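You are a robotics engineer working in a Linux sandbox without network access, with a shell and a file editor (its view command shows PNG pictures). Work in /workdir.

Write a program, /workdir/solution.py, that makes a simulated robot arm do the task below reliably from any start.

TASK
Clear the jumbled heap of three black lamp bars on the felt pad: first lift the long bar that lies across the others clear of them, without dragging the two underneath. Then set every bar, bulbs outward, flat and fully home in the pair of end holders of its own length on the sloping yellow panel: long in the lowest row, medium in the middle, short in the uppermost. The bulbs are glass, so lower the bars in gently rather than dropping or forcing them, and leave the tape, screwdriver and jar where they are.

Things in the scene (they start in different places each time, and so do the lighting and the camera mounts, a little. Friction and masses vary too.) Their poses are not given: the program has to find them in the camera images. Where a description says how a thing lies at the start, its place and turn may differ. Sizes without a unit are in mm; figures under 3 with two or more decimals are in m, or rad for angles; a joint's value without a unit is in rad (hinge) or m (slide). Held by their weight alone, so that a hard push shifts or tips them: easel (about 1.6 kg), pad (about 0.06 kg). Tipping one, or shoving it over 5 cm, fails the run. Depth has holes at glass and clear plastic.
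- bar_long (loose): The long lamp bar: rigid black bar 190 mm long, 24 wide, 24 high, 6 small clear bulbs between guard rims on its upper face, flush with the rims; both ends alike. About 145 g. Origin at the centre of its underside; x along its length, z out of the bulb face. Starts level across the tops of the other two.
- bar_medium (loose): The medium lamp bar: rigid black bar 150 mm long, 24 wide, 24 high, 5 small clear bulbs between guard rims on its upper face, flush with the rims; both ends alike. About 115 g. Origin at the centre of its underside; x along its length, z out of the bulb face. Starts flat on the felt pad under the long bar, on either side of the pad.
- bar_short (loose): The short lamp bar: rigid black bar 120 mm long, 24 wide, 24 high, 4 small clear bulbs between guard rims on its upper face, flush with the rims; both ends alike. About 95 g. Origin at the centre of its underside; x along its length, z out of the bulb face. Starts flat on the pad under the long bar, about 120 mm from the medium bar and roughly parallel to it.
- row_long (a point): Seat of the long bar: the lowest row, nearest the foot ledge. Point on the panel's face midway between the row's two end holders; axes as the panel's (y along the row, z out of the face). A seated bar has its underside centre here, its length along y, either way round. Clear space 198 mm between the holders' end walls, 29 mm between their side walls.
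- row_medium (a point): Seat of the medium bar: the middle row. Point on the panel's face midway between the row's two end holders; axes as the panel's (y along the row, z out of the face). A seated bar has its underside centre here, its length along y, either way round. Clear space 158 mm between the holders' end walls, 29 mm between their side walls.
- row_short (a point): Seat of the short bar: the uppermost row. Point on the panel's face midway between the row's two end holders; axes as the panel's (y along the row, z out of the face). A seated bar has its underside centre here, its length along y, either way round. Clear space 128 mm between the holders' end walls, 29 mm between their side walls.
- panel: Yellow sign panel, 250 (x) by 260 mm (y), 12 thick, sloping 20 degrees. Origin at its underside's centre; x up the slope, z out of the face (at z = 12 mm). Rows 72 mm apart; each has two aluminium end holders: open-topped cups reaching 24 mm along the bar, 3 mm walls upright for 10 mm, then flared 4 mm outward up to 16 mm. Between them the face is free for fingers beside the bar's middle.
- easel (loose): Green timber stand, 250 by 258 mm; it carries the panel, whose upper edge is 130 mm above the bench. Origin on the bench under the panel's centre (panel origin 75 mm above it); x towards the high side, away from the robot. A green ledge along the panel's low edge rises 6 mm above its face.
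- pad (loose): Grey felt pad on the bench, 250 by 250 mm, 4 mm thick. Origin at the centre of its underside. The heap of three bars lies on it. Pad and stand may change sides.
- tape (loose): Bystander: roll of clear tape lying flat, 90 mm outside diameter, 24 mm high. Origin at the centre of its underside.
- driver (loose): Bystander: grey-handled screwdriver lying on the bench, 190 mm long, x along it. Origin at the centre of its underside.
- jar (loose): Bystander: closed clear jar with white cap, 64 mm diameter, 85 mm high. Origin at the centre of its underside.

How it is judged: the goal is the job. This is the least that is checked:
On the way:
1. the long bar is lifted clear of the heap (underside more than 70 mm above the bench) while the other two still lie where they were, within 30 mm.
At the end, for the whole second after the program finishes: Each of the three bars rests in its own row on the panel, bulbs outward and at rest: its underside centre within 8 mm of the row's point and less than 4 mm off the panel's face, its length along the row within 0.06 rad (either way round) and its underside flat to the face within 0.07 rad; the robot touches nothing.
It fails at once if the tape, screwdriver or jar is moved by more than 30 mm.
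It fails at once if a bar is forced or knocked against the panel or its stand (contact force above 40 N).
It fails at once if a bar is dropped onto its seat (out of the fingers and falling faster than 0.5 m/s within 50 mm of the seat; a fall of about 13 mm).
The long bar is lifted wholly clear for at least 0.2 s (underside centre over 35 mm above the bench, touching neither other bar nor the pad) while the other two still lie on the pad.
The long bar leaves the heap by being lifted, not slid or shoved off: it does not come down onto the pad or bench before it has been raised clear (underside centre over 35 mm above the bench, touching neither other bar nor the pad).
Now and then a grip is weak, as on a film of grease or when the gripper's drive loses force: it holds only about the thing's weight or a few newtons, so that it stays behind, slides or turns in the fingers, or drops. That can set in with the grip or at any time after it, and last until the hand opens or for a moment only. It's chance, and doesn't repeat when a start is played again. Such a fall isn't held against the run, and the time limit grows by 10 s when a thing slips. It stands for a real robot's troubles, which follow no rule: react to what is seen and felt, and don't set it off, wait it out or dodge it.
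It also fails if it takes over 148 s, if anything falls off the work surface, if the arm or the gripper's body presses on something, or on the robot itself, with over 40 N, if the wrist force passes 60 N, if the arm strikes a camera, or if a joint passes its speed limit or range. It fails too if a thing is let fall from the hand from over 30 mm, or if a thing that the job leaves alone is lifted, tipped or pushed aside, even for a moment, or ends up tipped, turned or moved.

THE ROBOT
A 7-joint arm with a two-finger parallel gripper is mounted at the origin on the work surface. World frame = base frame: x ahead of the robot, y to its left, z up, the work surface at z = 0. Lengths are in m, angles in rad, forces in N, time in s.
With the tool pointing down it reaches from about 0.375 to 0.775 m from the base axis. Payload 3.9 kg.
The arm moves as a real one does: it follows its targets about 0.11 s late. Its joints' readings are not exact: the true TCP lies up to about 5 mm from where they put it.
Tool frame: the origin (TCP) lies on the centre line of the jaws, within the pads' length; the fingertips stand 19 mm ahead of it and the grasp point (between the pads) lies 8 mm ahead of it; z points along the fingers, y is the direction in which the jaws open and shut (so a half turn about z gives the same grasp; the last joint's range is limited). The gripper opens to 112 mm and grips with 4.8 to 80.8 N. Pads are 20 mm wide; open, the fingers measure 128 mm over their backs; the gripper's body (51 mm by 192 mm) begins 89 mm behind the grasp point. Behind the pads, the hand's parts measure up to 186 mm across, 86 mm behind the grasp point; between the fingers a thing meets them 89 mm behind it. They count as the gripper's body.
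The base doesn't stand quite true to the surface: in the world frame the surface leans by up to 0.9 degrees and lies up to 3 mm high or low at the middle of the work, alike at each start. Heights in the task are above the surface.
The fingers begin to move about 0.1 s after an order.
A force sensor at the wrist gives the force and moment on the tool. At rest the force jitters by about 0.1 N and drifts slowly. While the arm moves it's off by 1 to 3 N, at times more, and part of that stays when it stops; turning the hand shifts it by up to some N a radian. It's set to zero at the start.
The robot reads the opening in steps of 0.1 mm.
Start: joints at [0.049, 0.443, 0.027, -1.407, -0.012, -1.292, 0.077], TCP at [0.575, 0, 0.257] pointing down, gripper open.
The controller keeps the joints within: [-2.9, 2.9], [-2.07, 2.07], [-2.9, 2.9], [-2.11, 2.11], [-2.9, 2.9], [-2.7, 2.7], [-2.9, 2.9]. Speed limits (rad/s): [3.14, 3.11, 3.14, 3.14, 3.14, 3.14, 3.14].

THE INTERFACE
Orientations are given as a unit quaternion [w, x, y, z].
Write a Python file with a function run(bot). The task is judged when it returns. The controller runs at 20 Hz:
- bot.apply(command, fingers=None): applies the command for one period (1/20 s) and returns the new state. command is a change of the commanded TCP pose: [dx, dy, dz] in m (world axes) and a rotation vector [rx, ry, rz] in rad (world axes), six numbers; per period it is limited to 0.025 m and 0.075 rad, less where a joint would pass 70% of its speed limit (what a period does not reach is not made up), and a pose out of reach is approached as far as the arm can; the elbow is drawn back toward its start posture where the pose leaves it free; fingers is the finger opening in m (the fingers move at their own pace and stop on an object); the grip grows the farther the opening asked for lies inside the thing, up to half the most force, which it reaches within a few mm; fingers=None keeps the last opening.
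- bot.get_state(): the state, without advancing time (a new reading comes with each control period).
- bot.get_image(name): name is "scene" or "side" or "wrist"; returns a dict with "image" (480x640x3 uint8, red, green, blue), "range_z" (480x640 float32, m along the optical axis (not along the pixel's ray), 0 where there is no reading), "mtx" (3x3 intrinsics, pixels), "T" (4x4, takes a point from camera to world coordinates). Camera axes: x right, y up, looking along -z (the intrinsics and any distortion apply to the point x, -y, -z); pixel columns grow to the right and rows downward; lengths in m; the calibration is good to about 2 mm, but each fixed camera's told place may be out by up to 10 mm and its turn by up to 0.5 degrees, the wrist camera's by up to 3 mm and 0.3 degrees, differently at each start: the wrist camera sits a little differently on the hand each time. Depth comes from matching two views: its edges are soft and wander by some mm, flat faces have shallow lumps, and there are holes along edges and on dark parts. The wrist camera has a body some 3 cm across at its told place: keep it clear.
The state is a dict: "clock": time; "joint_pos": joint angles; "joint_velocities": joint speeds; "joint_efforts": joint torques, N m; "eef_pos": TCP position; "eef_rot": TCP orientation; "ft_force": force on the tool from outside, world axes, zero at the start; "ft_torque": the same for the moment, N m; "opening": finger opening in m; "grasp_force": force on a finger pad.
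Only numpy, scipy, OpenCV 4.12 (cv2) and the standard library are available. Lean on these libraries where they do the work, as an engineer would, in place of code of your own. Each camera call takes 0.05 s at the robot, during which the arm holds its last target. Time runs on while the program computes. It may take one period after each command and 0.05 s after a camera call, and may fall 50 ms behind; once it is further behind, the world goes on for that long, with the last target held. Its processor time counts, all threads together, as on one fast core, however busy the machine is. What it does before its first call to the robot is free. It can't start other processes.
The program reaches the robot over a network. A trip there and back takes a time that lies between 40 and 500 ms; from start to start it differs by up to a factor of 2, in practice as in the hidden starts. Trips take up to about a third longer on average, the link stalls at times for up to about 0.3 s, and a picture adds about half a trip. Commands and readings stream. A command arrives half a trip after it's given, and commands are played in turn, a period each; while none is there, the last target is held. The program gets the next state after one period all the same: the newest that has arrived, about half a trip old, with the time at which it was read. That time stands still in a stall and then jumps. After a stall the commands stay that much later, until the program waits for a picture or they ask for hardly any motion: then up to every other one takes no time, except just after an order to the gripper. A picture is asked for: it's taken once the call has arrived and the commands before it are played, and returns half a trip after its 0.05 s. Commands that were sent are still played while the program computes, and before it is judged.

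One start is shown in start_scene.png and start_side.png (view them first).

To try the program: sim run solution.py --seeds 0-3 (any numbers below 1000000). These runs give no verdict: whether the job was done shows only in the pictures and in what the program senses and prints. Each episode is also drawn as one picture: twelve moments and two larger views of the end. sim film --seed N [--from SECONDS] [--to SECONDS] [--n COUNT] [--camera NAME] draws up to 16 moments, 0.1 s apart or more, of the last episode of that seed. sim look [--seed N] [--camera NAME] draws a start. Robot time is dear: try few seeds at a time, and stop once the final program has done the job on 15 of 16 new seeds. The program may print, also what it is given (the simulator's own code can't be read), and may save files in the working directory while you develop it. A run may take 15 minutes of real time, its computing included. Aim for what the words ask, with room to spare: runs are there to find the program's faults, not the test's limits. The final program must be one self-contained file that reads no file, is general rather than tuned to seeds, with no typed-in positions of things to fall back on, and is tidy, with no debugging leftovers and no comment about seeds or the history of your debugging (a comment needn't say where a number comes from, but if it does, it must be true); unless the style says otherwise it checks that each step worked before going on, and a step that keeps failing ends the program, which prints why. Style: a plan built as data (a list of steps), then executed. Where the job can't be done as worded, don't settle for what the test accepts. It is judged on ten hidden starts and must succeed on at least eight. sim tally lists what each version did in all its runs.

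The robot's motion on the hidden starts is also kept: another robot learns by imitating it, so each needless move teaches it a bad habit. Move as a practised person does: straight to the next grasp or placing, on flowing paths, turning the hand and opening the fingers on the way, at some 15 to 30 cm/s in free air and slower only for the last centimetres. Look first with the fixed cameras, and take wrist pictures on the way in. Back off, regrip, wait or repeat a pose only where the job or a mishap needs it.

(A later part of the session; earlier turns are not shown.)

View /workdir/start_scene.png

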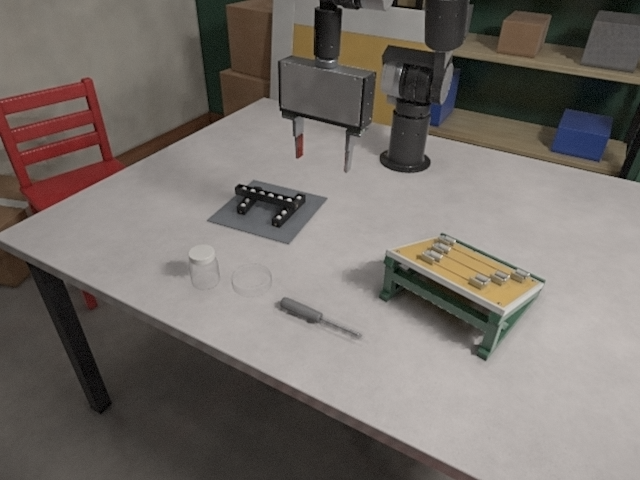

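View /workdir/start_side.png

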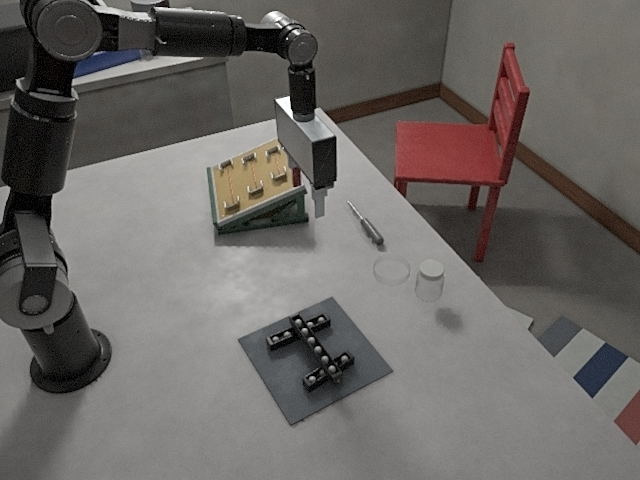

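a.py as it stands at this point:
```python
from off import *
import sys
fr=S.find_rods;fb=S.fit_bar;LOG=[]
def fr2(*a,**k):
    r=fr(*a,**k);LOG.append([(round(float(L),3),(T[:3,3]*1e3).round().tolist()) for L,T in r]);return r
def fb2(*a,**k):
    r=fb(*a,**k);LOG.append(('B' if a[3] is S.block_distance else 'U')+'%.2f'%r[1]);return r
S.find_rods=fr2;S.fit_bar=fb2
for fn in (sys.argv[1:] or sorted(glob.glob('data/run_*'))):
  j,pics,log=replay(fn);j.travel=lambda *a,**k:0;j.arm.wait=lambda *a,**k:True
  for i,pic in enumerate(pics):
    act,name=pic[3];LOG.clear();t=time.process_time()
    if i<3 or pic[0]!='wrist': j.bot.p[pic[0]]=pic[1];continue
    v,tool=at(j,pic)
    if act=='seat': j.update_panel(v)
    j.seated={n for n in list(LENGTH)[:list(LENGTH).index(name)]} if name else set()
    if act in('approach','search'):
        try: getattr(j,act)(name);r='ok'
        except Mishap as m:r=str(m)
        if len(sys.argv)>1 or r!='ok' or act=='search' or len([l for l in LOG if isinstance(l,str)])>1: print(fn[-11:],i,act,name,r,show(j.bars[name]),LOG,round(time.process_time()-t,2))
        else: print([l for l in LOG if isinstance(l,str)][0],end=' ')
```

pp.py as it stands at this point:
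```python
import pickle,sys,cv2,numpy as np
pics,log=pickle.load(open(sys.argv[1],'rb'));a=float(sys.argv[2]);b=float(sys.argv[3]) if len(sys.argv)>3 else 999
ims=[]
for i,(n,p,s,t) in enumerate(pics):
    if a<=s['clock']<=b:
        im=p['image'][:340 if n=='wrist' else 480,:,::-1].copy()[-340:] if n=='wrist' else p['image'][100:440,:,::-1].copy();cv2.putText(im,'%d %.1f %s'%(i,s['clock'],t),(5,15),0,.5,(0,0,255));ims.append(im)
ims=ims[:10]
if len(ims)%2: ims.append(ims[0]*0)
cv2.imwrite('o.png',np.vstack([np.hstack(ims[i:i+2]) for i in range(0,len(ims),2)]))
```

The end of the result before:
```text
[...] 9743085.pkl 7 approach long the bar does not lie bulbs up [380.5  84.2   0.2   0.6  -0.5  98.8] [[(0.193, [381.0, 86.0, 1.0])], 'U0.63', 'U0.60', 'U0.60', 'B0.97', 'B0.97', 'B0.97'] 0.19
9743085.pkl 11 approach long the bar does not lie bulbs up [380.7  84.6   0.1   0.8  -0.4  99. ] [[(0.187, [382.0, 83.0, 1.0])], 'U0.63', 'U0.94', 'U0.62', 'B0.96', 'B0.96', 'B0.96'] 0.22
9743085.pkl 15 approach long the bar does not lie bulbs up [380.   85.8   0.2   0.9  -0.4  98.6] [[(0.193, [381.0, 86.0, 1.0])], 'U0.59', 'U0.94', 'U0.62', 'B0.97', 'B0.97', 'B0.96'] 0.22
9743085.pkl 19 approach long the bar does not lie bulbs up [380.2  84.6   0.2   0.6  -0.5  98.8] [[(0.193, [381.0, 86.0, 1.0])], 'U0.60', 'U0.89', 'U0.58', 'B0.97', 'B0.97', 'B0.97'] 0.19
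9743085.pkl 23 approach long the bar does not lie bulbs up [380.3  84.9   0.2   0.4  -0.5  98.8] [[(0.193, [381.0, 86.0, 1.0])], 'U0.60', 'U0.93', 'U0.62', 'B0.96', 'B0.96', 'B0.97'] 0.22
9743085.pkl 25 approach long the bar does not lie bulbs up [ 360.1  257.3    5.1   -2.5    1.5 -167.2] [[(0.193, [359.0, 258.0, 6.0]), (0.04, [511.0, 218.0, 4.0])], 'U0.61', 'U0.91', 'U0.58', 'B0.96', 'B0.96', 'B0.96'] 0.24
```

```bash
cd /workdir; OMP_NUM_THREADS=1 python3 a.py 2>&1| head -1 | cut -c1-330; (cat solution.py tail.py inject.py; echo "DROPS=[(('carry','long'),24),(('carry','medium'),42)]") > devd.py; sim run devd.py --seeds 8-10 | grep -v 'held\|picture'
```

```text
U0.96 U0.94 U0.94 U0.94 U0.94 U0.95 U0.94 U0.95 U0.96 U0.94 U0.95 U0.96 U0.96 U0.93 U0.95 U0.94 U0.95 U0.96 U0.96 U0.96 U0.96 U0.96 U0.95 U0.93 U0.94 U0.94 9602863.pkl 6 search long ok [ 574.   149.6    1.1    0.    -0.7 -179.5] [[(0.16, [574.0, 150.0, 1.0]), (0.129, [569.0, 278.0, 0.0]), (0.185, [505.0, 33.0, -1.0]), (0.139, [5
seed 8: ran (100.22 s, 1.63 s of it while the program computed)
  peaks (forces smoothed over 0.04 s; joint_speed as a share of its limit): {'wrist_N': 16.77, 'joint_speed': 0.67}
  printed:
    7.8 s, carry long: the bar fell on the way
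    12.9 s, approach long: the bar is not where it was expected
    17.1 s, approach long: the bar does not lie bulbs up
       40.3 seat long F 17.5 grip med 14
       48.4 seat medium F 1.0 grip med 0
    48.6 s, seat medium: the bar fell on the way
    51.9 s, approach medium: the bar does not lie bulbs up
    66.8 s, approach medium: the bar does not lie bulbs up
       86.7 seat medium F 10.8 grip med 39
       97.1 seat short F 17.0 grip med 13
            seat offset long [1.3, -0.5, -0.3, -1.0, -0.0, -0.0]
            seat offset medium [-1.2, -1.2, -0.4, -2.8, 0.0, -0.3]
            seat offset short [0.2, 0.0, -0.3, 1.3, 0.0, 0.4]
    All three bars are seated.
    data/run_9925539.pkl
seed 9: ran (56.92 s, 0.45 s of it while the program computed)
  peaks (forces smoothed over 0.04 s; joint_speed as a share of its limit): {'wrist_N': 15.59, 'joint_speed': 0.7}
  printed:
    8.4 s, carry long: the bar fell on the way
       21.2 seat long F 12.2 grip med 39
       30.7 seat medium F 0.3 grip med 0
    30.9 s, seat medium: the bar fell on the way
       42.5 seat medium F 14.2 grip med 19
       53.7 seat short F 15.4 grip med 14
            seat offset long [0.4, -0.4, -0.4, -1.3, -0.3, 0.2]
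            seat offset medium [0.3, 2.1, -0.5, -1.4, -0.0, 0.2]
            seat offset short [0.3, 1.6, -0.1, 0.0, 0.1, 0.2]
    All three bars are seated.
    data/run_9899885.pkl
seed 10: ran (55.38 s, 0.59 s of it while the program computed)
  peaks (forces smoothed over 0.04 s; joint_speed as a share of its limit): {'wrist_N': 16.15, 'joint_speed': 0.7}
  printed:
    8.1 s, carry long: the bar fell on the way
       21.2 seat long F 16.3 grip med 14
       29.9 seat medium F 0.1 grip med 0
    30.1 s, seat medium: the bar fell on the way
            seat offset medium [-16.4, 12.2, 8.4, -1.2, 6.9, 12.5]
       40.7 seat medium F 14.6 grip med 14
       52.0 seat short F 16.6 grip med 14
            seat offset long [-1.7, 2.6, -0.1, -2.9, -0.0, 0.3]
            seat offset medium [-0.2, 2.6, -0.2, -2.7, -0.0, 0.1]
            seat offset short [-0.4, 2.2, -0.3, -3.5, -0.0, -0.1]
    All three bars are seated.
    data/run_9892944.pkl
3 run
```

```bash
cd /workdir; python3 pp.py data/run_9925539.pkl 9 70 ; python3 - <<'E'
import pickle,numpy as np,cv2
np.set_printoptions(precision=2,suppress=True,linewidth=200)
for f in ('9925539','9899885','9892944'):
  pics,log=pickle.load(open('/workdir/data/run_%s.pkl'%f,'rb'))
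  last=-9
  for c,_,s,t in log:
    if abs(s['joint_velocities']).max()>1.85 and s['clock']>last+1.5: last=s['clock'];print(f,t,round(last,1),s['joint_velocities'],s['joint_pos'],s['eef_pos'])
pics,log=pickle.load(open('/workdir/data/run_9925539.pkl','rb'))
ims=[]
for i,(n,p,s,t) in enumerate(pics):
    if n=='wrist' and t[0] in('approach','peek') and i>3:
        im=p['image'][:340,:,::-1].copy();cv2.putText(im,'%d %.1f %s'%(i,s['clock'],t),(5,15),0,.5,(0,0,255));ims.append(im)
ims=(ims+[ims[0]*0]*10)[:10];cv2.imwrite('/workdir/o.png',np.vstack([np.hstack(ims[i:i+2]) for i in range(0,10,2)]))
E
OMP_NUM_THREADS=1 python3 a.py data/run_9925539.pkl | cut -c1-330
```

View /workdir/o.png

```text
9925539 ('peek', 'long') 18.0 [ 0.48 -0.05 -1.3  -0.43  1.79  0.66 -1.94] [-0.18  0.24  0.09 -2.08  0.21 -0.69 -2.57] [ 0.44 -0.03  0.13]
9925539 ('approach', 'medium') 41.4 [-1.26 -0.19  0.63  0.19  0.21 -0.54 -1.86] [ 0.93  0.37 -0.4  -1.99 -0.02 -0.6   2.01] [0.44 0.19 0.14]
9899885 ('carry', 'medium') 29.9 [-0.66 -0.1  -0.13 -0.25  0.55  0.45 -1.95] [-0.01  0.2  -0.06 -2.05  0.12 -0.69 -1.64] [ 0.45 -0.05  0.16]
9899885 ('approach', 'short') 43.6 [ 1.1   0.05 -0.46  0.27 -0.5  -0.34  1.85] [ 0.19  0.33 -0.61 -1.96  0.54 -0.74 -2.41] [ 0.43 -0.13  0.16]
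9899885 ('carry', 'short') 49.9 [-0.81 -0.18  0.13 -0.44  0.51  0.66 -1.96] [-0.08  0.28 -0.05 -1.86  0.13 -0.8  -1.75] [ 0.51 -0.07  0.19]
9892944 ('carry', 'long') 16.9 [ 1.92  0.38 -1.81 -0.1   0.04  0.61  0.04] [ 0.71  0.06 -0.19 -2.1  -0.08 -0.76 -1.12] [0.39 0.15 0.21]
9892944 ('approach', 'short') 42.0 [-1.49 -0.2   0.64  0.16  0.52 -0.15 -1.85] [ 0.98  0.41 -0.48 -1.96 -0.16 -0.71  1.96] [0.45 0.14 0.15]
9925539.pkl 3 approach long ok [584.1 -85.1  24.   -0.6  -0.9 114.4] [[(0.189, [584.0, -85.0, 23.0]), (0.089, [556.0, -152.0, -2.0]), (0.058, [596.0, -24.0, 0.0]), (0.049, [646.0, -149.0, -3.0]), (0.055, [526.0, -29.0, -0.0])], 'U0.95', [(0.155, [589.0, -151.0, -2.0]), (0.12, [565.0, -26.0, 0.0])]] 0.08
9925539.pkl 6 search long ok [437.7  14.7   6.2   0.   -0.2 130.2] [[(0.237, [438.0, 15.0, 6.0]), (0.16, [596.0, -165.0, -2.0]), (0.124, [577.0, -35.0, -3.0]), (0.199, [574.0, 226.0, 25.0]), (0.085, [472.0, 44.0, 13.0])]] 0.06
9925539.pkl 7 approach long the bar is not where it was expected [437.7  14.7   6.2   0.   -0.2 130.2] [[(0.021, [620.0, -19.0, 1.0])]] 0.02
9925539.pkl 10 search long ok [446.7   2.4   6.2   0.   -2.4 136.2] [[(0.217, [447.0, 2.0, 6.0]), (0.189, [745.0, 141.0, -3.0]), (0.163, [597.0, -160.0, -2.0]), (0.1, [575.0, -32.0, -2.0]), (0.064, [449.0, 333.0, 45.0]), (0.092, [607.0, 218.0, 39.0])]] 0.07
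9925539.pkl 11 approach long the bar does not lie bulbs up [428.7  36.1   2.4   0.2   1.  130.4] [[(0.223, [439.0, 25.0, 4.0]), (0.065, [548.0, -36.0, -1.0])], 'U0.60', 'U0.58', 'U0.56', 'B0.94', 'B0.96', 'B0.94'] 0.24
9925539.pkl 13 approach long the bar is not where it was expected [428.7  36.1   2.4   0.2   1.  130.4] [[(0.106, [557.0, -35.0, -1.0]), (0.049, [535.0, -147.0, -2.0]), (0.063, [337.0, -160.0, -5.0]), (0.035, [564.0, -10.0, -11.0])]] 0.03
9925539.pkl 15 approach medium ok [ 590.4 -152.3   -1.2    2.8   -0.8 -179.2] [[(0.152, [591.0, -152.0, -3.0]), (0.121, [565.0, -31.0, 0.0])], 'U0.95'] 0.08
9925539.pkl 19 search medium ok [486.2 214.4  80.2  -0.    0.7  93.1] [[(0.158, [486.0, 214.0, 80.0]), (0.135, [571.0, -38.0, -3.0]), (0.169, [551.0, 208.0, 13.0])]] 0.07
9925539.pkl 20 approach medium the bar does not lie bulbs up [479.2 219.8  78.6 -23.9  -1.1 -90.1] [[(0.146, [482.0, 219.0, 80.0])], 'U0.66', 'U0.87', 'U0.61', 'B0.95', 'B0.96', 'B0.97'] 0.24
9925539.pkl 22 approach medium the bar is not where it was expected [479.2 219.8  78.6 -23.9  -1.1 -90.1] [[]] 0.02
9925539.pkl 24 approach medium the bar is not where it was expected [479.2 219.8  78.6 -23.9  -1.1 -90.1] [[]] 0.02
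9925539.pkl 26 approach short ok [ 564.6  -31.6    1.1   -1.2   -0.6 -168. ] [[(0.122, [564.0, -31.0, -0.0])], 'U0.96'] 0.06
```

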